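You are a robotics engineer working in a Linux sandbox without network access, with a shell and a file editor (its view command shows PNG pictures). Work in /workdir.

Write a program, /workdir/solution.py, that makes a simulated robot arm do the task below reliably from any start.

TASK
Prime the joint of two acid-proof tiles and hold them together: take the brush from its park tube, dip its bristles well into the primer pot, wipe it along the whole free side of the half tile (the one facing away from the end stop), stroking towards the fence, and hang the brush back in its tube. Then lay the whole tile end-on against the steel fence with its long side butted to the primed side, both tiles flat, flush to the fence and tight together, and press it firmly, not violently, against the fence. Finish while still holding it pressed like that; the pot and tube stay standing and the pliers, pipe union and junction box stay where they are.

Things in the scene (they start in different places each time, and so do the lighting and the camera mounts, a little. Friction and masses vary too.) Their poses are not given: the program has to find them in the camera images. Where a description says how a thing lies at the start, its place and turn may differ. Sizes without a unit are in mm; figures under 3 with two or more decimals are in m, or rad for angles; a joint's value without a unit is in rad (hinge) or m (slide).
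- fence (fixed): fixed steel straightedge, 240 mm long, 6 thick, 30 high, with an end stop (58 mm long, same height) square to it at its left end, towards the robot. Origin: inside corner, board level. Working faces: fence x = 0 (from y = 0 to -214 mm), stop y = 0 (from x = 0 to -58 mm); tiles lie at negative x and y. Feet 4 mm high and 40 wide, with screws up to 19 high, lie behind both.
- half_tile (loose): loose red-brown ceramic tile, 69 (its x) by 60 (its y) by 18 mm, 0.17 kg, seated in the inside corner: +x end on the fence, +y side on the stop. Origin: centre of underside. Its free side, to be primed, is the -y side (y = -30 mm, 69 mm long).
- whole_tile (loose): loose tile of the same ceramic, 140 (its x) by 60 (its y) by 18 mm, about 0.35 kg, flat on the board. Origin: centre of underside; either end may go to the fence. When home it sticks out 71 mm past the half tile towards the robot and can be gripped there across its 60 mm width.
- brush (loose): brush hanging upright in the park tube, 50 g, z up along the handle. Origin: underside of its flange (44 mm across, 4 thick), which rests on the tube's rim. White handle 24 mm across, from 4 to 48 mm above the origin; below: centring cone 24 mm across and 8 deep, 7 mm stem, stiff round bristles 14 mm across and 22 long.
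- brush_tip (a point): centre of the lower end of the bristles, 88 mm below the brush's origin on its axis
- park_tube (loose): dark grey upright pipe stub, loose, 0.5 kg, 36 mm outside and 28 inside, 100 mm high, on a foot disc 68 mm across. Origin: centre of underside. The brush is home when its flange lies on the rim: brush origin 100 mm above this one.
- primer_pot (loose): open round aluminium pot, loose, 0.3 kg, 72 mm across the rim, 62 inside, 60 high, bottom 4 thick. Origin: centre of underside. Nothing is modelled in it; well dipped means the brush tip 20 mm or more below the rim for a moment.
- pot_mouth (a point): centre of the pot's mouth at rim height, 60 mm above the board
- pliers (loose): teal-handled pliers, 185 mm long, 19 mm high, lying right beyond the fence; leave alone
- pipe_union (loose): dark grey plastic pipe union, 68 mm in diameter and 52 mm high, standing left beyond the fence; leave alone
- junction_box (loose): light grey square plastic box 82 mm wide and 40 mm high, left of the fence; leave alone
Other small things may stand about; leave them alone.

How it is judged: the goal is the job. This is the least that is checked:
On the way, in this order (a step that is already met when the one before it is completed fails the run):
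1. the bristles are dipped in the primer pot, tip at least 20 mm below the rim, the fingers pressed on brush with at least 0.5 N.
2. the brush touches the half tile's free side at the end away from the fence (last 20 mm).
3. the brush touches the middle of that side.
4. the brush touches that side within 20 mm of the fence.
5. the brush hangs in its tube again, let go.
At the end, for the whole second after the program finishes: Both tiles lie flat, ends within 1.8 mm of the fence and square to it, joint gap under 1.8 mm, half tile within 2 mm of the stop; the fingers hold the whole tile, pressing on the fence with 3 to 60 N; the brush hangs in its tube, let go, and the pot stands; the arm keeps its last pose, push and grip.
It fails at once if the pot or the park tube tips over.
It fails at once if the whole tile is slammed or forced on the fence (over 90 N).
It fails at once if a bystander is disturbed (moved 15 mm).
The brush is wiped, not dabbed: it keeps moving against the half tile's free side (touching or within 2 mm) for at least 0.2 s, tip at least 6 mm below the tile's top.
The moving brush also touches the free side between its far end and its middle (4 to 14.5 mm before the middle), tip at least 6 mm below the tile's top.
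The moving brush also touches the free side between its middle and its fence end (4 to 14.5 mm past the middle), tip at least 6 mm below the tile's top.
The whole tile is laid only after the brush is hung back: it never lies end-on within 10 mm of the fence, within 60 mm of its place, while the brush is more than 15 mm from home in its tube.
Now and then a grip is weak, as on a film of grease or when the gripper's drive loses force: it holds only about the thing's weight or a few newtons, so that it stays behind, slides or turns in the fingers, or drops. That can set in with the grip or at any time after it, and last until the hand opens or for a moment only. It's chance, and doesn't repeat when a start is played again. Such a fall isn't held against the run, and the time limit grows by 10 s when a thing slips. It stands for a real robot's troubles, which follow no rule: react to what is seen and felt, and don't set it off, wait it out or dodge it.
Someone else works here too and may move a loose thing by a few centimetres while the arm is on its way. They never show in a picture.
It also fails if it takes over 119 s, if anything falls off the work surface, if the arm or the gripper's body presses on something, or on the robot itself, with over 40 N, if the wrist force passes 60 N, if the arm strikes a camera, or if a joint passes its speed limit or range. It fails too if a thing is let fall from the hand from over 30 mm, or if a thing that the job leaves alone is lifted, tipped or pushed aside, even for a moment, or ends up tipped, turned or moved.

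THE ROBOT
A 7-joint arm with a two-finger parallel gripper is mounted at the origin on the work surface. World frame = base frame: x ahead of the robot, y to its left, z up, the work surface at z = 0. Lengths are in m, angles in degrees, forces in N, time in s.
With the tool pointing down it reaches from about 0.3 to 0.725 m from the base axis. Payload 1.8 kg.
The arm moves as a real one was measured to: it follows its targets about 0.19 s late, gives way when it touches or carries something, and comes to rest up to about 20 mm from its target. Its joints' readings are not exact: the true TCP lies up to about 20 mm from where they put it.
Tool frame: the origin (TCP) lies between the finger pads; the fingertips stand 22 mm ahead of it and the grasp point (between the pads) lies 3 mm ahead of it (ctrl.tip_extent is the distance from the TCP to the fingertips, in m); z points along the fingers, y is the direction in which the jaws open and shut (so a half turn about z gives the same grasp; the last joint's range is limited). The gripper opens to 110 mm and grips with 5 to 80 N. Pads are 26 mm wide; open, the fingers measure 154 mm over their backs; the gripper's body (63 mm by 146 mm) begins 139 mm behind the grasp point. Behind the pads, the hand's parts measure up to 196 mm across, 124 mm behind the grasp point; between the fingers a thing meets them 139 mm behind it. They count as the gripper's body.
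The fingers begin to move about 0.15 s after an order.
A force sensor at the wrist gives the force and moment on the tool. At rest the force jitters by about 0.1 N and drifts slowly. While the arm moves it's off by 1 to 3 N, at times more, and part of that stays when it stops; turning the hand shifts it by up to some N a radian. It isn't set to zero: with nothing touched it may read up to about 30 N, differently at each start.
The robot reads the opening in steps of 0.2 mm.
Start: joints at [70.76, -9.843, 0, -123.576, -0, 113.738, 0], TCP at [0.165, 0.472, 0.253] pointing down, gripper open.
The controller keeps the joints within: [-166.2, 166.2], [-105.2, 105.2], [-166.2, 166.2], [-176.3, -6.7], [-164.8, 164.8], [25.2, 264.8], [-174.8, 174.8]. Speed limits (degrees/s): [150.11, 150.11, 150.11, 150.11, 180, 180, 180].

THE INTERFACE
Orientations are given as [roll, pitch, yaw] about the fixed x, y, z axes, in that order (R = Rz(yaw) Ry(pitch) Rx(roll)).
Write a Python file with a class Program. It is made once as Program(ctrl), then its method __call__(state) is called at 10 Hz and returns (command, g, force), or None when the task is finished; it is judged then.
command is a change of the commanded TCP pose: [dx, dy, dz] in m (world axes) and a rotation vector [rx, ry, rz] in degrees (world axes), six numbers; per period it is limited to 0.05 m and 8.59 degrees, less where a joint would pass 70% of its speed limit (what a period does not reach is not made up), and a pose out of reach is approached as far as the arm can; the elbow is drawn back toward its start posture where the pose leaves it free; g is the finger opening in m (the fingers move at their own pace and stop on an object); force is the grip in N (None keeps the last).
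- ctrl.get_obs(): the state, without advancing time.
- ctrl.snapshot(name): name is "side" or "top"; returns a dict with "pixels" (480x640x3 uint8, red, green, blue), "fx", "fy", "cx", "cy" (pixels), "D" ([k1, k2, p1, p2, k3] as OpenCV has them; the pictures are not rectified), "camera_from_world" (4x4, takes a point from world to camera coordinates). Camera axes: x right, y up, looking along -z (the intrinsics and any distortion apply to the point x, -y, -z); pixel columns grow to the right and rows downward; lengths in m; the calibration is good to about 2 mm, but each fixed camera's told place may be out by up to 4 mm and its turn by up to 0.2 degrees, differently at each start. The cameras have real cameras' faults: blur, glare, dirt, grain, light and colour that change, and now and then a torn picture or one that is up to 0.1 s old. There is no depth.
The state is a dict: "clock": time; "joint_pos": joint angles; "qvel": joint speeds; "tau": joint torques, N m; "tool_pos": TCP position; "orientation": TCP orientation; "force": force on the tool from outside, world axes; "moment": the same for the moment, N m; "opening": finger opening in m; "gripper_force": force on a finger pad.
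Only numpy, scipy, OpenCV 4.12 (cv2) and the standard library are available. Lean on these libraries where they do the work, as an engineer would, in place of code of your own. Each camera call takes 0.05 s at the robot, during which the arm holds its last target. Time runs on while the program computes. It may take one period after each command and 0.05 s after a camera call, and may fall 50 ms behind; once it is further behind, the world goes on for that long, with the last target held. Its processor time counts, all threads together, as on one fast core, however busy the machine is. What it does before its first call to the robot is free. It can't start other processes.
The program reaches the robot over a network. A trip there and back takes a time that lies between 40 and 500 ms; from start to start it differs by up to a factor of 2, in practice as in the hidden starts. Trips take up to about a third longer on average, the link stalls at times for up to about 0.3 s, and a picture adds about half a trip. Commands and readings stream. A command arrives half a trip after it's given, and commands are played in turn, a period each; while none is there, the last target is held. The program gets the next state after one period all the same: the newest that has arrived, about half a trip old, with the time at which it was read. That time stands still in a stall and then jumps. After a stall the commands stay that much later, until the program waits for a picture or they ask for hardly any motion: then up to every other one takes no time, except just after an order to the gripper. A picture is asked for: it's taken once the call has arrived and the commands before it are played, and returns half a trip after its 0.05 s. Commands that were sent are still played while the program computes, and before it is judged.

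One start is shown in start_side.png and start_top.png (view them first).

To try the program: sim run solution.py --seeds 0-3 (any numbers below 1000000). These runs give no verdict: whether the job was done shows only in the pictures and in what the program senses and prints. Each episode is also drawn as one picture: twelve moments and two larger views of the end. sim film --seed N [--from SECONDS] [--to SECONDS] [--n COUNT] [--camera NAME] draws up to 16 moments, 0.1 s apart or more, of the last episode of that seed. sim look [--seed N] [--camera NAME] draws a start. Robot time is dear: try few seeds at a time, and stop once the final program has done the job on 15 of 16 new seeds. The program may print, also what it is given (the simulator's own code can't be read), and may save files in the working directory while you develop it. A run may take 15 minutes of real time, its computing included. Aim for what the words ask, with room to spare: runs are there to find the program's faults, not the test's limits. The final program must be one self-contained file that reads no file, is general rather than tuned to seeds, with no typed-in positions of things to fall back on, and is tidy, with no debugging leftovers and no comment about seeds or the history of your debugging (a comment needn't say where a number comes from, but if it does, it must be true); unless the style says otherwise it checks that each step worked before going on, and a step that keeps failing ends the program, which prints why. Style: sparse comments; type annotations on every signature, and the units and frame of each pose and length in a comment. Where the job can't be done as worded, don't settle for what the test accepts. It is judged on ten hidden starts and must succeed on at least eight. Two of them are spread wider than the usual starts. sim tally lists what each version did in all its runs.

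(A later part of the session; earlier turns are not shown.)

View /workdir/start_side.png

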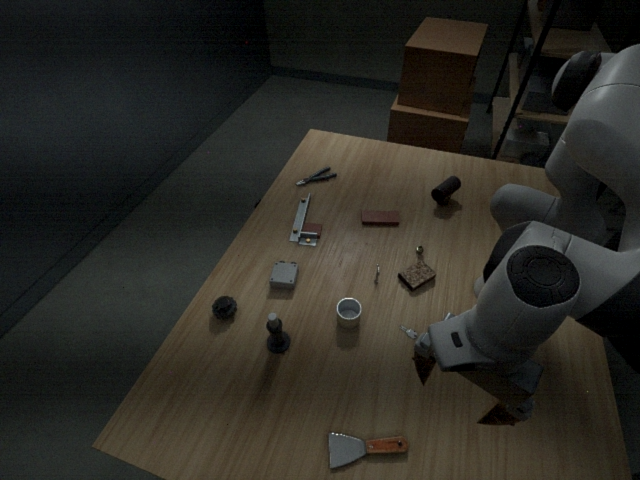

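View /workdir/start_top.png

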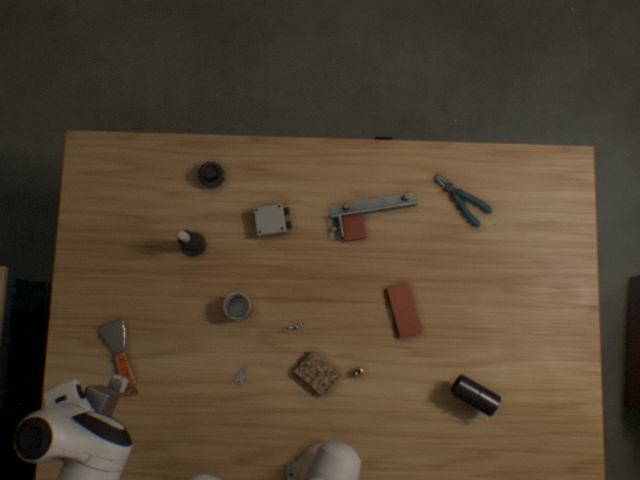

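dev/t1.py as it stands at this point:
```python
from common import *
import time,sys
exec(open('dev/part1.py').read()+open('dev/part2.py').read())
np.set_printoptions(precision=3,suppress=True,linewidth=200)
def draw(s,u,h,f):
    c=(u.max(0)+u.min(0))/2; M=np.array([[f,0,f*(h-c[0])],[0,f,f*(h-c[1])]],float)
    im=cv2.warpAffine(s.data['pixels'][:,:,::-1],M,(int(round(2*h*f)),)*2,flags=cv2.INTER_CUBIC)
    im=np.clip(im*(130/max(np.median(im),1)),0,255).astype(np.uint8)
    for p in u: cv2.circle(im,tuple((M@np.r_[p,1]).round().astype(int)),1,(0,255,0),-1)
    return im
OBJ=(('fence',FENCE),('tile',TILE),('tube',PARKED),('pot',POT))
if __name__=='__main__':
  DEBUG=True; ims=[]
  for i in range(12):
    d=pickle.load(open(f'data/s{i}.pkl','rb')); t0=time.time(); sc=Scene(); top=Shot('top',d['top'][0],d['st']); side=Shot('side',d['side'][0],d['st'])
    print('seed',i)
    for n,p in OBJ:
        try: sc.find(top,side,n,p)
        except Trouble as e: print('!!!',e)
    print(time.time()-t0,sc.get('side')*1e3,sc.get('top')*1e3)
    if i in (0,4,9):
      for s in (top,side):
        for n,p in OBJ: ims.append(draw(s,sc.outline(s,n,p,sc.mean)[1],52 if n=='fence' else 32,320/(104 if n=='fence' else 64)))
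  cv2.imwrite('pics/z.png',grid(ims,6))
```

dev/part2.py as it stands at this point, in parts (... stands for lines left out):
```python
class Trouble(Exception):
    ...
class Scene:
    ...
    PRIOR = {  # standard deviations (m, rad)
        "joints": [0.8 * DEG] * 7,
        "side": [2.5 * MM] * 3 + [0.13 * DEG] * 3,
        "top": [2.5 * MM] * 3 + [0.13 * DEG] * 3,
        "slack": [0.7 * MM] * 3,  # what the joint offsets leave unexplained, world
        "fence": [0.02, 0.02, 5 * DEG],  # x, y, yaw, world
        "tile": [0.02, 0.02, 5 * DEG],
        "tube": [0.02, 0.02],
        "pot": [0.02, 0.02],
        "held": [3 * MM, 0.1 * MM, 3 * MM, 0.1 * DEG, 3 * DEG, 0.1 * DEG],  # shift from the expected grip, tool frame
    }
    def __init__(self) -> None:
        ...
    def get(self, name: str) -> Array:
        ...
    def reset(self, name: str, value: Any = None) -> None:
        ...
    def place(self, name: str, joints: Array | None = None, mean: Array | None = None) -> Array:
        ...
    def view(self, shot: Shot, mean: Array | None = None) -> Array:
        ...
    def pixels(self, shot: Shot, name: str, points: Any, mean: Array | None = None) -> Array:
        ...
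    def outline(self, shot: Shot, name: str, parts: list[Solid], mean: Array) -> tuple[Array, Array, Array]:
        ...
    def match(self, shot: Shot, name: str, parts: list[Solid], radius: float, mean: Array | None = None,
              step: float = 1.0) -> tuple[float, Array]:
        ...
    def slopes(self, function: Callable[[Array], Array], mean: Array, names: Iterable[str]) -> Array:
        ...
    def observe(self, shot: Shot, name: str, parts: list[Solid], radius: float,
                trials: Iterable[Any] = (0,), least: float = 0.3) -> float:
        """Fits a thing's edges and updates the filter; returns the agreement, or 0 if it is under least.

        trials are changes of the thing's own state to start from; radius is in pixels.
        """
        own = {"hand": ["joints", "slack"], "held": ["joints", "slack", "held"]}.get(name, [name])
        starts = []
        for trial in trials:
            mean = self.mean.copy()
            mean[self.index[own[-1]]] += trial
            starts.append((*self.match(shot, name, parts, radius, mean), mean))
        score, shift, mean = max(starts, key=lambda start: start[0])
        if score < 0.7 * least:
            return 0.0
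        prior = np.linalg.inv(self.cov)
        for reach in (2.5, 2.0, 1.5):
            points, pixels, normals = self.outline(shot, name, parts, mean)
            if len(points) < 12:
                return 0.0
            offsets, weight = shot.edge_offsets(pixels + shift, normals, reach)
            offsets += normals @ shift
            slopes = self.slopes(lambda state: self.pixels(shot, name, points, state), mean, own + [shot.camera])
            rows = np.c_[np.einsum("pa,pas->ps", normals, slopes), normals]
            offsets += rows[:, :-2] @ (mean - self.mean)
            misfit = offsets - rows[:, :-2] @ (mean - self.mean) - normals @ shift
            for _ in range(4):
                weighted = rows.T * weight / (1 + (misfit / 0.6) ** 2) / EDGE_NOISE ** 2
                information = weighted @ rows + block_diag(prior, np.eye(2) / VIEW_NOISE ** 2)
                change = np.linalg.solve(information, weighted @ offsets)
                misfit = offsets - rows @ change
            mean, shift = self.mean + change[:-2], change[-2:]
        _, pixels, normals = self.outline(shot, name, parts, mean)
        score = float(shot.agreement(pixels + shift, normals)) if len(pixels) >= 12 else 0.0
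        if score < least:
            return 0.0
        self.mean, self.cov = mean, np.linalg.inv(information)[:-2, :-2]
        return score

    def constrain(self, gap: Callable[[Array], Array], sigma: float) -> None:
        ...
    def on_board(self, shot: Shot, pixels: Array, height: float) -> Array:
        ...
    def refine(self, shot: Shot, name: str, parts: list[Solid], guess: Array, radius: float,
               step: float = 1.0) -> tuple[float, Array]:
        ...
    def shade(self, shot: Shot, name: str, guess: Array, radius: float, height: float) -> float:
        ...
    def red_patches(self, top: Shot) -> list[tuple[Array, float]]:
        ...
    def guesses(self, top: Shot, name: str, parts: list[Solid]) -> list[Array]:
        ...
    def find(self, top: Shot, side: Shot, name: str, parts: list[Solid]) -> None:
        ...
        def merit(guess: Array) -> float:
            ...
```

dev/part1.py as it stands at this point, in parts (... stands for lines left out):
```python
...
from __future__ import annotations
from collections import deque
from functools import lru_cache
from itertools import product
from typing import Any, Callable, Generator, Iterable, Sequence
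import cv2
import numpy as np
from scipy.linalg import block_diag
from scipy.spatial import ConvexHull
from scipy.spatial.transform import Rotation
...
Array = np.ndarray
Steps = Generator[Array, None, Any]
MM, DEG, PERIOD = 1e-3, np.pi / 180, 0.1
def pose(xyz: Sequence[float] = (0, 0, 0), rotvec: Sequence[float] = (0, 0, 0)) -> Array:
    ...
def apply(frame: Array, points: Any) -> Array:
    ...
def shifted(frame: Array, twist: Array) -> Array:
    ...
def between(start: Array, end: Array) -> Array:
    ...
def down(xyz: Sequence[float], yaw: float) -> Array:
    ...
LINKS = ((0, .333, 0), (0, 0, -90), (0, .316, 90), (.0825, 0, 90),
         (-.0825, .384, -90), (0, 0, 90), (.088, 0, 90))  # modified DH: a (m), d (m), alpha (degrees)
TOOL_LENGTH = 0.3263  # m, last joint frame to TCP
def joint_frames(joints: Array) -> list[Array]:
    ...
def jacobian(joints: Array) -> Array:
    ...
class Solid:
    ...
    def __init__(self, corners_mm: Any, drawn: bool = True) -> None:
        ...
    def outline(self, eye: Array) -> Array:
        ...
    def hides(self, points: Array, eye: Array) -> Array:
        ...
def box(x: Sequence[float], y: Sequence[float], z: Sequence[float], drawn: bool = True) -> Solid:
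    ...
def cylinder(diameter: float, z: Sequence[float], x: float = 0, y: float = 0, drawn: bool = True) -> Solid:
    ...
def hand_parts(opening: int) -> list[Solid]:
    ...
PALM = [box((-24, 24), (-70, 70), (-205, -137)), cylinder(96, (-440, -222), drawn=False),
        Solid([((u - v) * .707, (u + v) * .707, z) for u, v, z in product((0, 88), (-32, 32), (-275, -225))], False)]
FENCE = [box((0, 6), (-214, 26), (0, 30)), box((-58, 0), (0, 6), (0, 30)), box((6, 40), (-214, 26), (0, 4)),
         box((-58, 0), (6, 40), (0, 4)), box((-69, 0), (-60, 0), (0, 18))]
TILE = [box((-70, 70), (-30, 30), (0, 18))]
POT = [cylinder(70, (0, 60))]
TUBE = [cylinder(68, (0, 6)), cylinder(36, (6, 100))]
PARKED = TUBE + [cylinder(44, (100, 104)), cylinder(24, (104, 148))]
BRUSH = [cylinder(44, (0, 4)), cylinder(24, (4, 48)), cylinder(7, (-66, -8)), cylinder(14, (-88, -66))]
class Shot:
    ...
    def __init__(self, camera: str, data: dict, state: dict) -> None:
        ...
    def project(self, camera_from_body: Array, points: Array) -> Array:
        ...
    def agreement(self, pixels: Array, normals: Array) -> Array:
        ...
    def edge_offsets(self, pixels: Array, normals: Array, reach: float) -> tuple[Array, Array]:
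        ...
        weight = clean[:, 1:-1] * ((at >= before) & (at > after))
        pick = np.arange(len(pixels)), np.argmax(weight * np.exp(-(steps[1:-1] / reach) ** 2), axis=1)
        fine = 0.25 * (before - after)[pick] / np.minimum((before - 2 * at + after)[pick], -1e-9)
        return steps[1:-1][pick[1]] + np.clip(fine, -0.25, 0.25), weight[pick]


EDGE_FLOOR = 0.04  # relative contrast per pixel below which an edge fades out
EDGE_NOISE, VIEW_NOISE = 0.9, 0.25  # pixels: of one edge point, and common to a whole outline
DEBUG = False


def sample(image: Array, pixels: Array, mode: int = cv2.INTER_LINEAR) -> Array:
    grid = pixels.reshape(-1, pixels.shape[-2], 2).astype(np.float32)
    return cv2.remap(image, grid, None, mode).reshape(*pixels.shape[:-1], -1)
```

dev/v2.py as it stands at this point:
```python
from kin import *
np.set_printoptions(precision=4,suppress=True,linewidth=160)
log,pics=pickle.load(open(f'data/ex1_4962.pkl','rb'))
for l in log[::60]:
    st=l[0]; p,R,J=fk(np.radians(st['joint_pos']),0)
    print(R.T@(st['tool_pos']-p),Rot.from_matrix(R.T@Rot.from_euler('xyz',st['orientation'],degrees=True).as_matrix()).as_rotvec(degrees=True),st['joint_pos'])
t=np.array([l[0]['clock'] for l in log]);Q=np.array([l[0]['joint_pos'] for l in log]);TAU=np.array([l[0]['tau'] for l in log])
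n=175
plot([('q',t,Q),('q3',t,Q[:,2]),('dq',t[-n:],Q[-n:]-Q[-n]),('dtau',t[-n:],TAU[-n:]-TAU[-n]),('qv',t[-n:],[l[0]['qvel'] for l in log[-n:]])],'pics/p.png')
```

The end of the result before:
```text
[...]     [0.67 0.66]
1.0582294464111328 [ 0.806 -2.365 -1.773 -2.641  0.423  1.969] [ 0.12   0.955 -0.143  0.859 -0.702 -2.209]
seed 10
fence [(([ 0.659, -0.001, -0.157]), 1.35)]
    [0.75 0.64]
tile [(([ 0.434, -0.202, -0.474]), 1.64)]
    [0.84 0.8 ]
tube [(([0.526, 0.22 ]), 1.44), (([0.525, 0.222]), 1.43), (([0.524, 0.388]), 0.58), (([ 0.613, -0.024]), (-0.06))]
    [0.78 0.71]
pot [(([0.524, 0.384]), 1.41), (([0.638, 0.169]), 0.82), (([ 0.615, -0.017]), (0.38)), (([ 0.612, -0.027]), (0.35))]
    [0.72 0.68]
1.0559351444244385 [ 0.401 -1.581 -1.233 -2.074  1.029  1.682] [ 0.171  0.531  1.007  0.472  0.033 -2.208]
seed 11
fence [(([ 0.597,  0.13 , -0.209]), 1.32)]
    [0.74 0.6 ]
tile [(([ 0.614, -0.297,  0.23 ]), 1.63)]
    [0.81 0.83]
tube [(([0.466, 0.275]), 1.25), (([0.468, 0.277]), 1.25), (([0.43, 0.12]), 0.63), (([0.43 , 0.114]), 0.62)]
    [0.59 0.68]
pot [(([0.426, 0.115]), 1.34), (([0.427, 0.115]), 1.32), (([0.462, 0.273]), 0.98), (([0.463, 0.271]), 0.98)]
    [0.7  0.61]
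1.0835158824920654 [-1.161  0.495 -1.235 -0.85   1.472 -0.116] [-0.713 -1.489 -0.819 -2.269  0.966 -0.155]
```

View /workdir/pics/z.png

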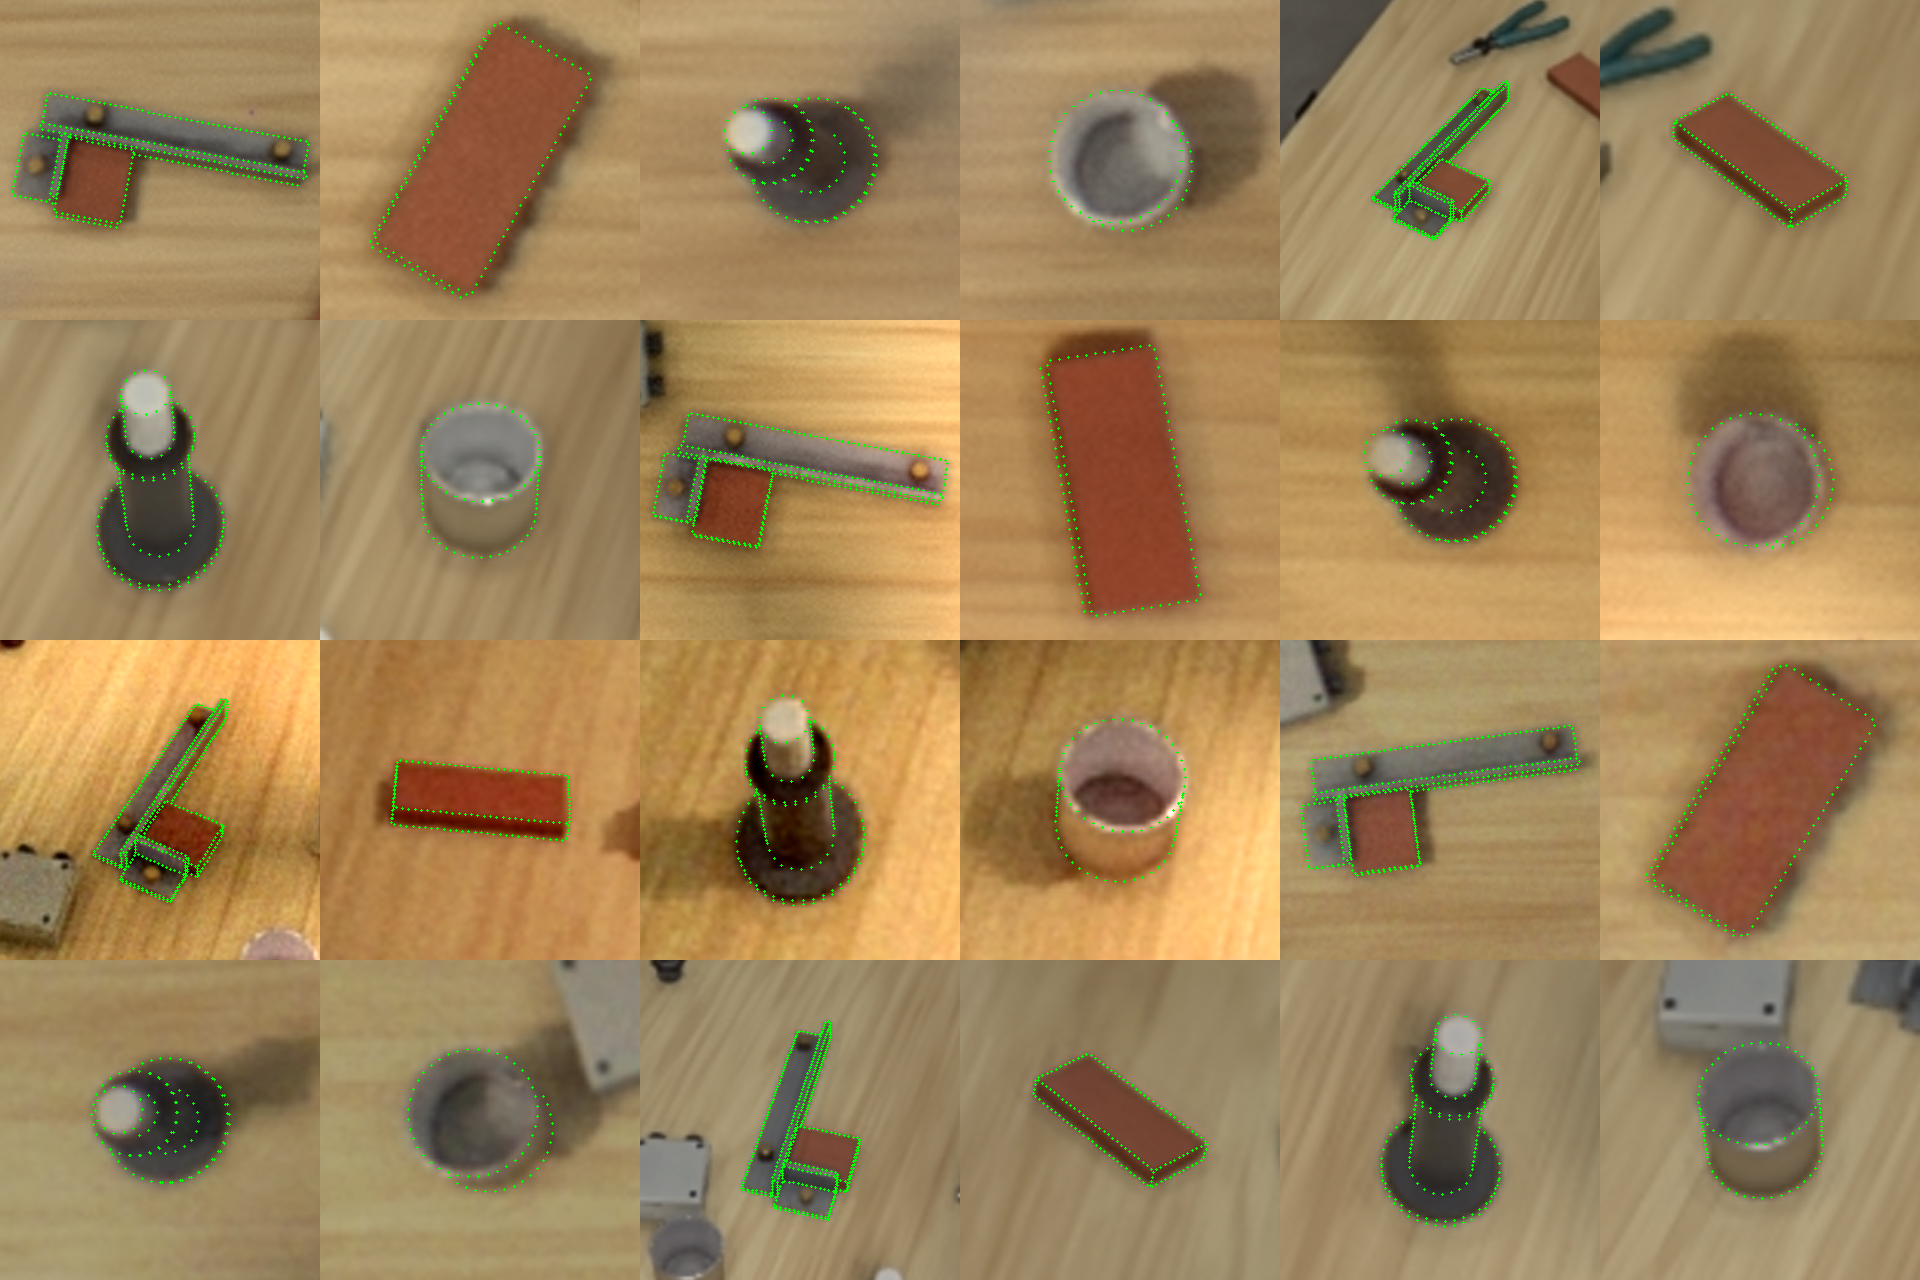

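```bash
cd /workdir; cat > dev/t2.py <<'E'
exec(open('dev/t1.py').read().split("if __name__")[0])
np.set_printoptions(precision=2,suppress=True,linewidth=200)
ims=[]
for f in ('ex3_9547','ex3_9545','ex3_9546','ex1_4962','ex1_4963'):
    log,pics=pickle.load(open(f'data/{f}.pkl','rb')); sc=Scene(); print(f)
    S=[(Shot('top',p[1],p[0]),Shot('side',p[2],p[0])) for p in pics]
    for n,p in OBJ: sc.find(*S[0],n,p)
    for k,(top,side) in enumerate(S):
        sc.reset('slack',0); H=hand_parts(round(side.opening/MM)); p0=sc.place('hand',side.joints)[:3,3]
        t0=time.time(); r=[sc.observe(side,'hand',H,18 if k<2 else 8)]
        tilt=joint_frames(side.joints)[7][0,2]>.4
        if tilt: r.append(sc.observe(top,'hand',H,8))
        p1=sc.place('hand',side.joints)[:3,3]; raw=joint_frames(side.joints)[7]
        print(k,np.array(r),'innov',(p1-p0)*1e3,'slack',sc.get('slack')*1e3,'off',between(raw,sc.place('hand',side.joints))*np.r_[[1e3]*3,[57.3]*3],round(time.time()-t0,2))
        if f=='ex3_9545' and k in(0,5,7,8,9,10):
            for s in (top,side): ims.append(draw(s,sc.outline(s,'hand',H,sc.mean)[1],60,4))
    print(np.degrees(sc.get('joints')),np.degrees(np.sqrt(np.diag(sc.cov)[:7])),sc.get('side')*1e3,sc.get('top')*1e3)
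cv2.imwrite('pics/z.png',grid(ims,4))
E
python3 dev/t2.py
```

View /workdir/pics/z.png

```text
ex3_9547
0 [0.65] innov [-8.33 -8.13 -6.19] slack [-0.09 -0.02  0.09] off [-8.33 -8.13 -6.19 -1.62  0.66 -0.3 ] 0.03
1 [0.74] innov [-0.85  0.49  4.41] slack [-0.21  0.27  0.31] off [-13.59   3.22  -3.36  -0.66   1.48   0.97] 0.04
2 [0.69] innov [ 1.38 -0.39  0.08] slack [ 0.57 -0.05  0.58] off [-12.08   3.83  -4.39  -0.37   2.01   0.57] 0.03
3 [0.62] innov [-1.15  0.18 -0.15] slack [-0.6   0.26  0.08] off [-13.27  -0.18  -4.64  -0.63   1.73  -0.67] 0.03
4 [0.62] innov [-0.53 -0.25  0.56] slack [-0.5   0.1   0.59] off [-11.58   1.31  -7.51  -0.22   1.99  -0.22] 0.03
5 [0.63 0.42] innov [-0.43 -1.64 -2.1 ] slack [-0.53 -0.43 -0.53] off [ -8.88  -4.59 -10.35  -0.38   1.58  -1.25] 0.06
6 [0.54] innov [-0.63  0.54 -0.81] slack [-0.66  0.42 -0.48] off [-13.15   2.5   -7.     0.08   2.    -0.79] 0.03
7 [0.61 0.54] innov [-0.6  -0.59 -0.5 ] slack [-0.26 -0.18 -0.26] off [-10.85   1.02 -10.66   0.57   1.9   -0.97] 0.06
8 [0.5] innov [-0.15  0.37 -0.22] slack [ 0.    0.23 -0.2 ] off [-12.86   4.66  -6.59   0.53   1.91  -1.02] 0.04
9 [0.47] innov [ 0.1   0.27 -0.21] slack [ 0.13  0.22 -0.17] off [-12.75   4.74  -6.61   0.53   1.92  -1.02] 0.03
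10 [0.6  0.41] innov [-0.94  0.49  0.37] slack [-0.37  0.37  0.1 ] off [-4.49 12.75 -7.23  2.16  0.66 -0.34] 0.06
11 [0.52] innov [0.22 0.23 0.15] slack [0.24 0.01 0.18] off [-8.32 11.12 -6.23  1.62  1.31 -0.99] 0.03
[-0.59 -0.09  0.8  -0.65  0.64 -1.36  0.82] [0.25 0.13 0.24 0.16 0.1  0.11 0.12] [ 0.82  0.85  5.62 -0.92  1.66  0.67] [ 0.98  0.3   1.78 -0.07  1.08 -3.69]
ex3_9545
0 [0.69] innov [-8.29 -7.87 -5.4 ] slack [-0.11 -0.03  0.09] off [-8.29 -7.87 -5.4  -1.51  0.57 -0.32] 0.03
1 [0.77] innov [-2.74  2.06  6.16] slack [-0.01  0.38  0.44] off [-15.54   4.76  -0.8   -0.47   1.96   1.08] 0.03
2 [0.78] innov [ 1.09 -0.2  -0.57] slack [ 0.48 -0.11  0.25] off [-14.85   5.83  -1.88  -0.23   2.33   0.84] 0.03
3 [0.64] innov [-1.61 -0.38 -0.52] slack [-0.98  0.1   0.06] off [-15.05   0.85  -2.64  -0.65   1.87  -0.78] 0.03
4 [0.66] innov [-0.67 -1.29  0.08] slack [-0.76 -0.49  0.73] off [-12.95   2.58  -6.35  -0.01   2.29  -0.23] 0.03
5 [0.63 0.39] innov [-1.1  -1.32 -3.86] slack [-0.78 -0.27 -0.97] off [ -9.82  -3.72 -11.02  -0.33   1.72  -1.4 ] 0.05
6 [0.58] innov [-0.45  0.08 -0.56] slack [-0.57  0.13 -0.32] off [-14.06   3.48  -6.77   0.07   2.16  -0.85] 0.03
7 [0.56 0.64] innov [-0.63 -0.61 -0.44] slack [-0.34 -0.19 -0.28] off [-10.95   1.86 -10.88   0.71   2.03  -1.04] 0.06
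8 [0.55] innov [ 0.16  0.19 -0.15] slack [ 0.04  0.11 -0.19] off [-12.81   5.53  -6.34   0.55   2.01  -1.08] 0.03
9 [0.53] innov [ 0.18  0.04 -0.24] slack [ 0.03  0.1  -0.18] off [-12.66   5.51  -6.39   0.54   2.01  -1.05] 0.03
10 [0.54 0.34] innov [-1.14  0.35 -0.23] slack [-0.42  0.38 -0.12] off [-3.36 13.69 -7.53  2.31  0.67 -0.28] 0.06
11 [0.61] innov [ 0.43  0.28 -0.21] slack [ 0.39  0.13 -0.05] off [-7.51 11.86 -6.64  1.61  1.43 -0.98] 0.03
[-0.1   0.06  0.41 -0.47  0.66 -1.51  0.91] [0.25 0.13 0.24 0.16 0.1  0.12 0.12] [-1.21  1.92  6.83 -1.72  0.2   1.39] [ 2.93 -0.26  0.84  0.    0.12 -1.18]
ex3_9546
0 [0.63] innov [-6.26 -7.78 -6.78] slack [-0.04  0.01  0.09] off [-6.26 -7.78 -6.78 -1.64  0.67 -0.08] 0.03
1 [0.75] innov [-1.03  0.93  2.82] slack [0.19 0.05 0.05] off [-11.22   2.75  -5.59  -0.71   1.46   1.16] 0.04
2 [0.69] innov [ 1.05 -0.2  -1.12] slack [ 0.4  -0.03  0.48] off [-10.51   3.51  -6.5   -0.46   2.02   0.68] 0.05
3 [0.62] innov [-1.7   1.22 -0.23] slack [-0.62  0.53 -0.09] off [-12.31  -0.02  -6.35  -0.76   1.74  -0.5 ] 0.03
4 [0.59] innov [-0.59  0.01  0.78] slack [-0.4   0.23  0.57] off [-11.29   2.02  -8.64  -0.23   2.03  -0.04] 0.03
5 [0.66 0.32] innov [-0.16 -0.36 -1.69] slack [-0.31  0.25 -0.63] off [ -8.29  -2.7  -11.32  -0.46   1.59  -1.06] 0.08
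6 [0.6] innov [-0.79  0.7  -0.81] slack [-0.61  0.48 -0.46] off [-12.73   3.11  -8.31  -0.11   2.    -0.62] 0.05
7 [0.63 0.44] innov [-0.54 -0.07 -0.19] slack [-0.12  0.23 -0.2 ] off [-10.27   2.52 -11.12   0.55   1.95  -0.78] 0.1
8 [0.55] innov [-0.03  0.26 -0.18] slack [ 0.08  0.16 -0.15] off [-12.35   4.89  -7.17   0.39   1.96  -0.84] 0.05
9 [0.52] innov [ 0.12  0.35 -0.2 ] slack [ 0.21  0.27 -0.14] off [-12.3    5.12  -7.23   0.39   1.98  -0.85] 0.05
10 [0.62 0.38] innov [-1.04  0.89  0.41] slack [-0.31  0.52  0.12] off [-3.84 13.57 -7.81  2.14  0.75 -0.17] 0.07
11 [0.6] innov [0.1  0.39 0.04] slack [0.2  0.08 0.09] off [-8.09 11.61 -6.91  1.55  1.43 -0.86] 0.03
[-0.23  0.03  0.54 -0.59  0.57 -1.39  0.82] [0.25 0.13 0.24 0.16 0.1  0.11 0.12] [-1.46 -1.26  3.02 -3.49  1.85  1.87] [ 0.2   3.66  0.99  1.41  0.39 -3.31]
ex1_4962
0 [0.68] innov [-6.77 -7.93 -5.19] slack [-0.05  0.03  0.13] off [-6.77 -7.93 -5.19 -1.61  0.78 -0.36] 0.03
1 [0.61] innov [-2.13  0.32  1.06] slack [-0.23  0.24  0.16] off [-12.3   -2.01  -4.31  -0.77   1.66  -0.41] 0.04
2 [0.64] innov [-1.08  0.56  0.76] slack [-0.16  0.3   0.16] off [-13.15  -1.68  -3.71  -0.71   1.69  -0.44] 0.03
3 [0.53] innov [-0.66  0.37  0.62] slack [-0.14  0.24  0.16] off [-13.64  -1.62  -3.25  -0.68   1.69  -0.46] 0.03
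4 [0.55 0.54] innov [-0.45 -1.07 -2.8 ] slack [-0.   -0.39 -0.04] off [-6.95 -8.47 -8.95 -0.77  1.15 -1.37] 0.06
5 [0.6  0.59] innov [ 0.17 -0.54 -0.64] slack [ 0.05 -0.21 -0.44] off [-6.82 -8.71 -9.96 -0.65  1.28 -1.56] 0.06
6 [0.57] innov [-0.03  0.45 -0.35] slack [ 0.29  0.41 -0.21] off [-13.55  -1.71  -6.56  -0.59   1.99  -0.79] 0.03
7 [0.52] innov [-0.39  0.13 -0.29] slack [ 0.02  0.15 -0.15] off [-14.01   5.17  -5.96   0.46   2.04  -0.93] 0.03
8 [0.55] innov [-0.69  0.01  0.23] slack [-0.29  0.13  0.13] off [-14.71   4.97  -5.6    0.47   2.03  -0.94] 0.03
9 [0.54 0.71] innov [-0.74 -1.59 -0.17] slack [-0.35 -0.08  0.21] off [-12.32   2.22 -11.15   1.     1.87  -0.76] 0.06
10 [0.55] innov [-0.14 -0.01  0.25] slack [-0.01 -0.05  0.23] off [-9.36 11.87 -6.39  1.58  1.37 -0.99] 0.03
[-0.19 -0.19  0.45 -0.85  0.69 -1.32  0.84] [0.3  0.15 0.29 0.17 0.09 0.11 0.12] [-1.09 -0.22  4.86 -1.47 -0.1   1.05] [-0.29  3.27  3.98  1.88  1.19 -2.06]
ex1_4963
0 [0.67] innov [-8.8  -6.44 -7.05] slack [-0.05  0.04  0.09] off [-8.8  -6.44 -7.05 -1.51  1.1  -0.41] 0.03
1 [0.66] innov [-2.06 -0.53  0.3 ] slack [-0.38  0.16  0.15] off [-13.01  -0.48  -7.    -0.52   1.75  -0.41] 0.03
2 [0.69] innov [-1.04  0.18  0.46] slack [-0.28  0.21  0.08] off [-13.66  -0.45  -6.71  -0.49   1.78  -0.43] 0.03
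3 [0.56] innov [-0.55  0.21  0.39] slack [-0.2   0.16  0.09] off [-13.93  -0.45  -6.41  -0.46   1.76  -0.45] 0.03
4 [0.62 0.6 ] innov [ 0.41 -0.74 -0.43] slack [ 0.21 -0.12  0.25] off [-7.81 -6.88 -9.92 -0.55  1.33 -1.29] 0.06
5 [0.65 0.66] innov [ 0.05 -1.01 -0.35] slack [-0.07 -0.02 -0.35] off [ -7.88  -7.87 -10.71  -0.5    1.37  -1.52] 0.06
6 [0.69] innov [ 0.29  0.28 -0.18] slack [ 0.51  0.29 -0.02] off [-13.91  -0.92  -7.1   -0.45   2.01  -0.81] 0.03
7 [0.62] innov [-0.14 -0.01 -0.19] slack [ 0.05  0.06 -0.07] off [-13.94   5.96  -6.52   0.57   1.98  -0.99] 0.03
8 [0.55] innov [-0.49 -0.12  0.23] slack [-0.25  0.03  0.15] off [-14.47   5.72  -6.24   0.57   1.97  -0.99] 0.03
9 [0.59 0.74] innov [-0.81 -0.57 -0.09] slack [-0.32  0.29  0.1 ] off [-12.67   2.83 -11.42   1.06   1.85  -0.81] 0.06
10 [0.53] innov [-0.28 -0.2  -0.14] slack [-0.14  0.04 -0.07] off [-9.22 12.36 -6.98  1.58  1.33 -1.  ] 0.03
[ 0.02 -0.2   0.27 -0.91  0.75 -1.22  0.85] [0.29 0.15 0.29 0.17 0.09 0.11 0.13] [-2.63 -0.17  3.93  0.19 -1.05 -0.13] [-2.54 -0.15  3.72 -0.48  3.46 -0.43]
```

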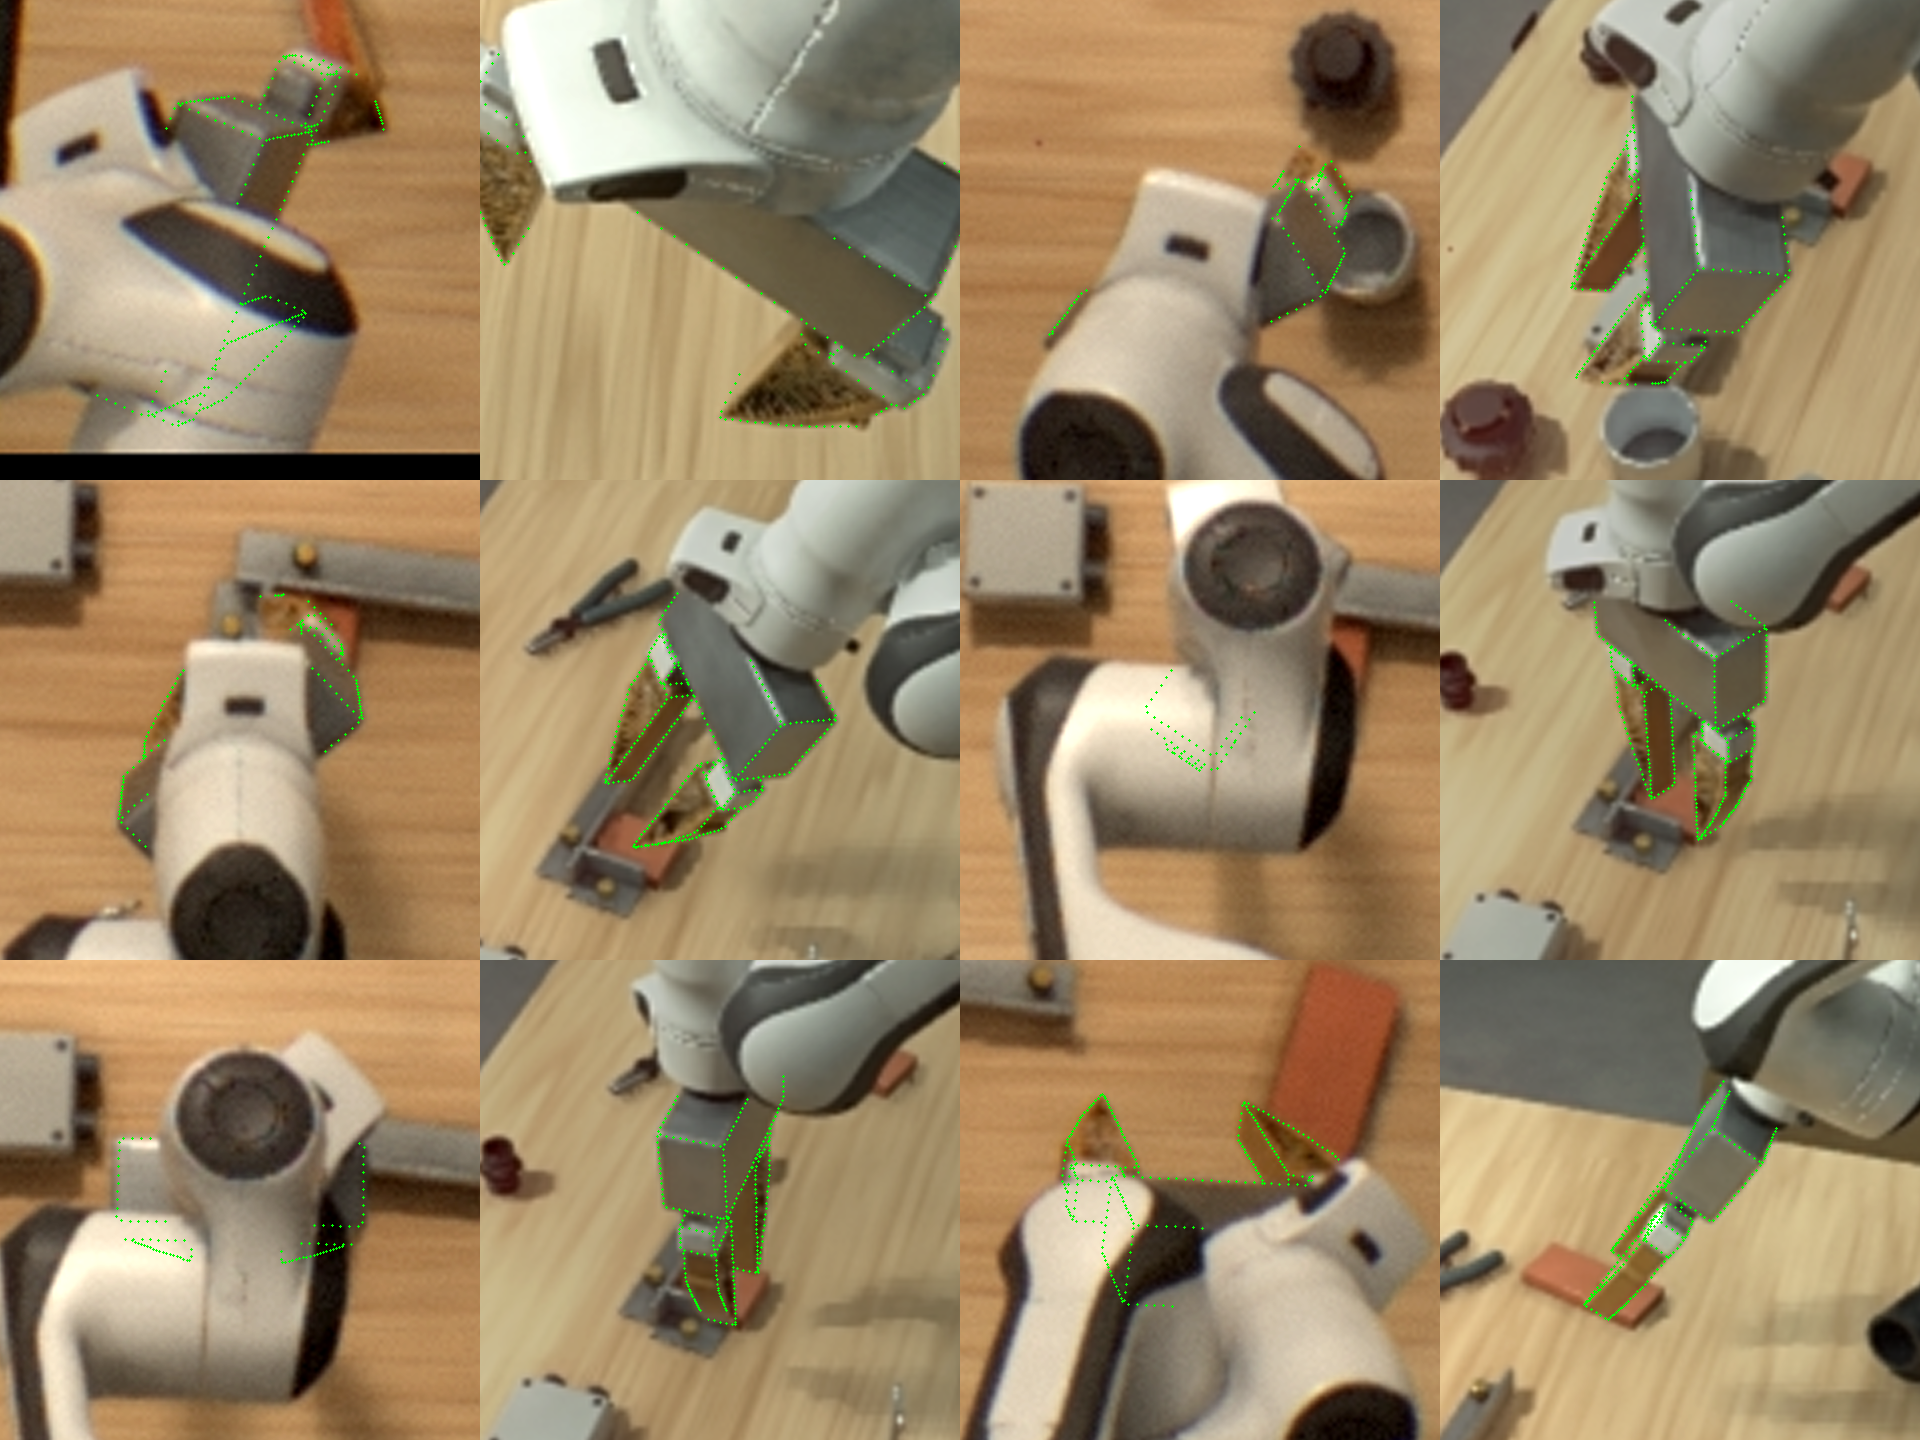

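```bash
cd /workdir; python3 - <<'E'
s=open('dev/part2.py').read()
s=s.replace('''            rows = np.c_[np.einsum("pa,pas->ps", normals, slopes), normals]
            offsets += rows[:, :-2] @ (mean - self.mean)
            misfit = offsets - rows[:, :-2] @ (mean - self.mean) - normals @ shift
''','''            swell = np.sum(normals * (pixels - pixels.mean(axis=0)), axis=1)
            rows = np.c_[np.einsum("pa,pas->ps", normals, slopes), swell, normals]
            misfit = offsets - normals @ shift
            offsets += rows[:, :-3] @ (mean - self.mean)
''').replace("np.eye(2) / VIEW_NOISE ** 2","np.diag(VIEW_NOISE ** -2)").replace("change[:-2], change[-2:]","change[:-3], change[-2:]").replace("[:-2, :-2]","[:-3, :-3]")
open('dev/part2.py','w').write(s)
s=open('dev/part1.py').read()
s=s.replace("EDGE_NOISE, VIEW_NOISE = 0.9, 0.25  # pixels: of one edge point, and common to a whole outline","EDGE_NOISE = 0.9  # pixels, of one edge point\nVIEW_NOISE = np.array([0.02, 0.25, 0.25])  # common to a whole outline: relative size, shift in pixels")
open('dev/part1.py','w').write(s)
E
python3 dev/t2.py | grep -E "^\[|^(6|7|8|10|11) "
cat > dev/part3.py <<'E'


# ---------------------------------------------------------------- motion

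class Arm:
    """Makes the true TCP follow a reference pose in spite of joint friction, softness and delay."""

    FRICTION = np.array([0.9, 1.2, 0.8, 1.0, 0.83, 0.73, 0.54])  # N m
    JOINT_STIFFNESS = np.diag([180.0, 52, 250, 36, 29, 22, 13])  # N m/rad
    TOOL_STIFFNESS = np.diag([180.0] * 3 + [10.5] * 3)  # N/m, N m/rad
    LEVER = np.array([1, 1, 1, 0.15, 0.15, 0.15])  # m per rad, to weigh turns against shifts

    def __init__(self, scene: Scene, state: dict) -> None:
        self.scene = scene
        self.read(state)
        self.target = joint_frames(self.joints)[7]  # last commanded pose, in the robot's own reckoning
        self.ref = self.pose
        self.trail = deque([self.ref], maxlen=9)
        self.trim = np.zeros(6)  # integrated correction: m, rad, world axes
        self.lean = np.zeros(7)  # share of each joint's friction that is fed forward
        self.push = np.zeros(6)  # wrench to exert at the TCP: N, N m, world axes
        self.steer = np.eye(6)  # projects onto the directions in which the pose is corrected
        self.error = np.zeros(6)  # m, rad, world axes
        self.zero = self.wrench

    def read(self, state: dict) -> None:
        self.state = state
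        self.joints = np.radians(state["joint_pos"])
        self.pose = self.scene.place("hand", self.joints)
        self.wrench = np.r_[state["force"], state["moment"]]
        self.jacobian = jacobian(self.joints)
        self.speed = np.linalg.norm(self.LEVER * (self.jacobian @ np.radians(state["qvel"])))  # m/s

    @property
    def felt(self) -> Array:
        """Wrench on the tool since it was last zeroed: N, N m, world axes."""
        return self.wrench - self.zero

    def step(self, ref: Array | None = None) -> Array:
        """The command that follows the reference to this pose."""
        ref = self.ref if ref is None else ref
        jac = self.jacobian
        inverse = np.linalg.pinv(jac, rcond=0.02)
        # The readings are late by an unknown time, so compare them with the nearest recent reference.
        errors = [between(self.pose, past) for past in list(self.trail)[:-2] or self.trail]
        self.error = min(errors, key=lambda error: np.linalg.norm(self.LEVER * (self.steer @ error)))
        error = self.steer @ self.error
        velocity = between(self.ref, ref) / PERIOD
        pace = np.linalg.norm(self.LEVER * between(self.trail[0], ref))
        wanted = inverse @ (velocity / (V0 * DEG) + error / (E0 * DEG))
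        self.lean += LP * (np.clip(wanted, -1, 1) - self.lean)
        limit = CL / self.LEVER
        self.trim += GAIN / (1 + (pace / 0.04) ** 2) * np.clip(error, -limit, limit)
        self.trim = np.clip(self.trim, -0.025 / self.LEVER, 0.025 / self.LEVER)
        give = jac @ np.linalg.inv(jac.T @ self.TOOL_STIFFNESS @ jac + self.JOINT_STIFFNESS)
        torque = FF * self.FRICTION * self.lean + jac.T @ self.push
        misreading = between(self.pose, joint_frames(self.joints)[7])
        command = between(self.target, shifted(ref, misreading + self.trim + give @ torque))
        command /= max(1.0, np.linalg.norm(command[:3]) / 0.048, np.linalg.norm(command[3:]) / (8.3 * DEG))
        self.target, self.ref = shifted(self.target, command), ref
        self.trail.append(ref)
        return np.r_[command[:3], command[3:] / DEG]

    def wait(self, seconds: float) -> Steps:
        for _ in range(round(seconds / PERIOD)):
            yield self.step()

    def move(self, goal: Array, speed: float = 0.3, until: Callable[[], bool] | None = None) -> Steps:
        """Moves straight to a pose at up to speed (m/s); returns whether until cut the move short."""
        start, twist = self.ref, between(self.ref, goal)
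        length = max(np.linalg.norm(twist[:3]), np.linalg.norm(twist[3:]) * 0.3)
        ramp = max(1, round(speed / 0.5 / PERIOD))
        profile = np.convolve(np.ones(max(1, int(np.ceil(length / speed / PERIOD)))), np.ones(ramp))
        for share in np.cumsum(profile) / profile.sum():
            if until and until():
                return True
            yield self.step(shifted(start, share * twist))
        return False

    def settle(self, tolerance: float = 1.5 * MM, seconds: float = 2.5,
               until: Callable[[], bool] | None = None) -> Steps:
        """Waits until the TCP rests within tolerance (m) of the reference; returns whether until fired."""
        for _ in range(round(seconds / PERIOD)):
            if until and until():
                return True
            yield self.step()
            miss = np.linalg.norm(self.LEVER * (self.steer @ between(self.pose, self.ref)))
            if miss < tolerance and self.speed < 0.006:
                break
        return False

V0, E0, LP, CL, GAIN, FF = 0.6, 0.2, 0.5, 0.004, 0.08, 0.7
E
cat > dev/t3.py <<'E'
exec(open('dev/t1.py').read().split("if __name__")[0]); exec(open('dev/part3.py').read())
q0=np.radians([70.76,-9.843,0,-123.576,0,113.738,0])
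def run(delay,ks,seed,show=False):
    rng=np.random.default_rng(seed); q=np.radians([20,0,0,-120,0,120,20.]); qc=q.copy(); v=np.zeros(7); X=joint_frames(q)[7]
    st=lambda:dict(joint_pos=np.degrees(q),qvel=np.degrees(v*20),force=np.zeros(3),moment=np.zeros(3))
    arm=Arm(Scene(),st()); res=[];log=[]; kq=np.diag(Arm.JOINT_STIFFNESS)*ks*rng.uniform(.8,1.2,7)
    def prog():
        for c in ((.5,.3,.2),(.65,-.05,.12),(.4,-.35,.05)):
            for d,sp in (((0,0,.05),.3),((0,0,0),.05),((0,.01,0),.02),((.06,.01,0),.02),((.06,.01,.004),.02)):
                yield from arm.move(down(np.add(c,d),0),sp); n=len(log); tr=np.linalg.norm(arm.error*arm.LEVER)*1e3
                yield from arm.settle(1.5*MM,4); n=len(log)-n
                yield from arm.wait(1); res.append((n/10,np.linalg.norm(between(arm.pose,arm.ref)*arm.LEVER)*1e3,tr if sp<.1 else 0))
    Q=deque([np.zeros(6)]*delay)
    for c in prog():
        Q.append(c); c=Q.popleft(); X=shifted(X,np.r_[c[:3],c[3:]*DEG])
        for it in range(2):
            J=jacobian(qc); Ji=np.linalg.pinv(J); qc=qc+Ji@between(joint_frames(qc)[7],X)+(it==0)*(np.eye(7)-Ji@J)@(.05*np.array([0,1,1,1,1,1,0])*(q0-qc))
        J=jacobian(q); K=J.T@Arm.TOOL_STIFFNESS@J*ks+np.diag(kq); H=K*(1+.12/.05)
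        for sub in range(2):
            b=K@(qc-q)-J[2]*1
            for it in range(10):
                for i in range(7):
                    r=b[i]-H[i]@v+H[i,i]*v[i]; v[i]=np.sign(r)*max(abs(r)-Arm.FRICTION[i],0)/H[i,i]
            q=q+v
        arm.read(st()); log.append(arm.error*arm.LEVER*1e3)
    if show: plot([('e',np.arange(len(log))/10,np.clip(log,-6,6))],'pics/p.png',H=500)
    return np.array(res)
import multiprocessing as mp
def ev(p):
    globals().update(zip('V0 E0 LP CL GAIN FF'.split(),p))
    r=[run(d,k,i) for i,(d,k) in enumerate(((2,1),(3,1.25),(5,.8),(6,1.1)))]
    return p,np.array([x.mean(0) for x in r]).T.round(1).tolist(),np.max(r,(0,1)).round(1)
if __name__=='__main__':
  for x in mp.Pool(4).map(ev,[(.6,.2,.5,.004,.08,0),(.6,.2,.5,.004,.08,.7),(.6,.2,.5,.004,.04,.7),(.6,.4,.5,.004,.08,.7),(.6,.2,.5,.004,.08,.5),(.6,.2,.5,.004,.04,.85),(.3,.3,.5,.004,.06,.7),(.6,.3,.25,.004,.06,.7)]): print(*x)
E
export OMP_NUM_THREADS=1 OPENBLAS_NUM_THREADS=1; time python3 dev/t3.py
```

```text
6 [0.54] innov [-0.05  0.6  -0.51] slack [-0.18  0.3  -0.32] off [-11.56   2.7   -8.69  -0.05   1.98  -0.8 ] 0.03
7 [0.61 0.53] innov [-0.71 -0.5  -0.39] slack [-0.31  0.02 -0.22] off [ -9.89   1.64 -11.46   0.54   1.93  -0.91] 0.06
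8 [0.5] innov [ 0.02  0.46 -0.09] slack [ 0.14  0.18 -0.13] off [-11.73   4.49  -7.77   0.4    1.93  -1.  ] 0.03
10 [0.6  0.41] innov [-1.39  0.96  0.66] slack [-0.43  0.55  0.21] off [-4.25 12.47 -7.95  2.12  0.77 -0.37] 0.07
11 [0.52] innov [0.24 0.04 0.31] slack [ 0.2  -0.12  0.27] off [-7.87 10.54 -7.07  1.55  1.38 -1.  ] 0.03
[-0.53  0.11  0.77 -0.53  0.57 -1.31  0.9 ] [0.26 0.14 0.25 0.18 0.11 0.12 0.12] [ 1.72  0.88  2.46 -0.45  1.68  0.83] [ 0.32  0.01 -0.28 -0.32  0.21 -3.31]
6 [0.58] innov [-0.17  0.46 -0.07] slack [-0.03  0.1  -0.08] off [-12.29   4.09  -8.63  -0.05   2.11  -0.85] 0.03
7 [0.56 0.63] innov [-0.76 -0.38 -0.3 ] slack [-0.33  0.11 -0.23] off [ -9.93   2.77 -11.71   0.69   2.04  -0.99] 0.06
8 [0.55] innov [ 0.11  0.32 -0.05] slack [ 0.1   0.13 -0.1 ] off [-11.82   5.59  -7.69   0.42   2.01  -1.04] 0.04
10 [0.55 0.34] innov [-1.51  0.79  0.18] slack [-0.47  0.55  0.05] off [-3.32 13.5  -8.38  2.24  0.8  -0.33] 0.07
11 [0.61] innov [ 0.43  0.15 -0.08] slack [0.36 0.05 0.03] off [-7.09 11.49 -7.71  1.53  1.51 -1.01] 0.03
[-0.06  0.25  0.42 -0.4   0.58 -1.41  1.03] [0.26 0.14 0.26 0.18 0.11 0.13 0.13] [-0.5   2.3   3.2  -1.4   0.1   1.52] [ 2.01 -0.64 -1.   -0.14 -1.02 -0.44]
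6 [0.6] innov [-0.1   0.67 -0.59] slack [-0.15  0.34 -0.34] off [-11.77   3.52  -9.52  -0.1    2.07  -0.67] 0.03
7 [0.63 0.45] innov [-0.75  0.03 -0.08] slack [-0.2   0.41 -0.16] off [ -9.78   2.83 -11.78   0.54   2.01  -0.8 ] 0.06
8 [0.55] innov [ 0.07  0.3  -0.04] slack [ 0.16  0.12 -0.06] off [-11.8    5.03  -7.98   0.37   2.01  -0.87] 0.03
10 [0.62 0.38] innov [-1.5   1.17  0.57] slack [-0.4   0.62  0.19] off [-3.71 13.43 -8.3   2.15  0.81 -0.21] 0.06
11 [0.6] innov [0.16 0.15 0.2 ] slack [ 0.17 -0.07  0.18] off [-7.77 11.35 -7.49  1.58  1.47 -0.88] 0.04
[-0.32  0.17  0.63 -0.48  0.59 -1.4   0.85] [0.27 0.14 0.26 0.18 0.11 0.12 0.13] [-0.9  -1.49  0.7  -2.99  1.71  1.96] [-0.74  3.44 -0.58  1.27 -0.53 -3.08]
6 [0.58] innov [ 0.18  0.52 -0.32] slack [ 0.34  0.36 -0.17] off [-11.06  -1.52  -8.55  -0.77   2.04  -0.8 ] 0.03
7 [0.53] innov [-0.31  0.66 -0.35] slack [ 0.16  0.27 -0.24] off [-12.02   4.36  -7.86   0.26   2.17  -0.93] 0.03
8 [0.54] innov [-0.15 -0.07  0.11] slack [-0.12 -0.01  0.03] off [-12.34   4.12  -7.56   0.32   2.14  -0.93] 0.03
10 [0.55] innov [0.2  0.07 0.55] slack [ 0.16 -0.18  0.34] off [-7.98 10.39 -8.38  1.51  1.54 -0.96] 0.04
[-0.09  0.33  0.35 -0.45  0.57 -1.3   0.89] [0.31 0.17 0.3  0.19 0.1  0.11 0.13] [ 1.01 -0.03  0.8  -0.9  -0.52  1.95] [-1.23  2.94  1.72  0.77 -0.51 -2.12]
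6 [0.69] innov [ 0.51  0.29 -0.21] slack [ 0.52  0.22 -0.02] off [-11.56  -0.93  -8.52  -0.61   2.01  -0.76] 0.06
7 [0.62] innov [-0.05  0.5  -0.26] slack [ 0.21  0.18 -0.14] off [-12.02   5.1   -7.87   0.37   2.06  -0.92] 0.05
8 [0.55] innov [-0.01 -0.18  0.16] slack [-0.11 -0.09  0.1 ] off [-12.25   4.82  -7.62   0.41   2.03  -0.94] 0.06
10 [0.53] innov [0.08 0.11 0.01] slack [0.08 0.01 0.01] off [-7.93 11.17 -8.47  1.5   1.46 -0.93] 0.06
[-0.02  0.22  0.33 -0.57  0.61 -1.22  0.88] [0.31 0.17 0.3  0.19 0.1  0.11 0.13] [-0.87  0.2   0.24  0.32 -1.4   0.74] [-2.92 -0.43  0.99 -1.4   2.43 -0.46]
(0.6, 0.2, 0.5, 0.004, 0.08, 0) [[3.1, 2.6, 3.5, 3.1], [1.1, 1.0, 2.0, 1.6], [1.7, 1.4, 2.3, 1.8]] [4.  4.6 6.7]
(0.6, 0.2, 0.5, 0.004, 0.08, 0.7) [[1.9, 1.2, 2.6, 2.2], [0.9, 1.0, 1.2, 1.1], [1.0, 0.9, 1.3, 0.9]] [4.  3.3 3.9]
(0.6, 0.2, 0.5, 0.004, 0.04, 0.7) [[2.8, 1.0, 3.3, 2.4], [1.2, 0.9, 1.4, 1.1], [1.2, 0.8, 1.6, 1.1]] [4.  4.  5.3]
(0.6, 0.4, 0.5, 0.004, 0.08, 0.7) [[2.3, 1.8, 3.3, 2.1], [1.0, 1.0, 1.3, 1.1], [1.3, 1.1, 1.3, 1.0]] [4.  2.7 4.8]
(0.6, 0.2, 0.5, 0.004, 0.08, 0.5) [[2.3, 1.6, 3.2, 2.3], [0.9, 1.0, 1.2, 1.0], [1.1, 1.1, 1.7, 1.3]] [4.  2.6 4.9]
(0.6, 0.2, 0.5, 0.004, 0.04, 0.85) [[2.4, 0.9, 3.2, 1.7], [1.1, 0.8, 1.3, 1.0], [1.0, 0.7, 1.4, 0.9]] [4.  3.1 3.8]
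(0.3, 0.3, 0.5, 0.004, 0.06, 0.7) [[2.3, 2.0, 3.1, 2.1], [1.1, 1.1, 1.5, 0.9], [1.4, 0.9, 1.6, 0.9]] [4.  4.  5.3]
(0.6, 0.3, 0.25, 0.004, 0.06, 0.7) [[1.9, 1.6, 3.3, 2.2], [1.0, 1.0, 1.4, 1.0], [1.1, 1.0, 1.6, 1.1]] [4.  3.7 4.2]

real	0m32.641s
user	2m1.199s
sys	0m0.170s
```

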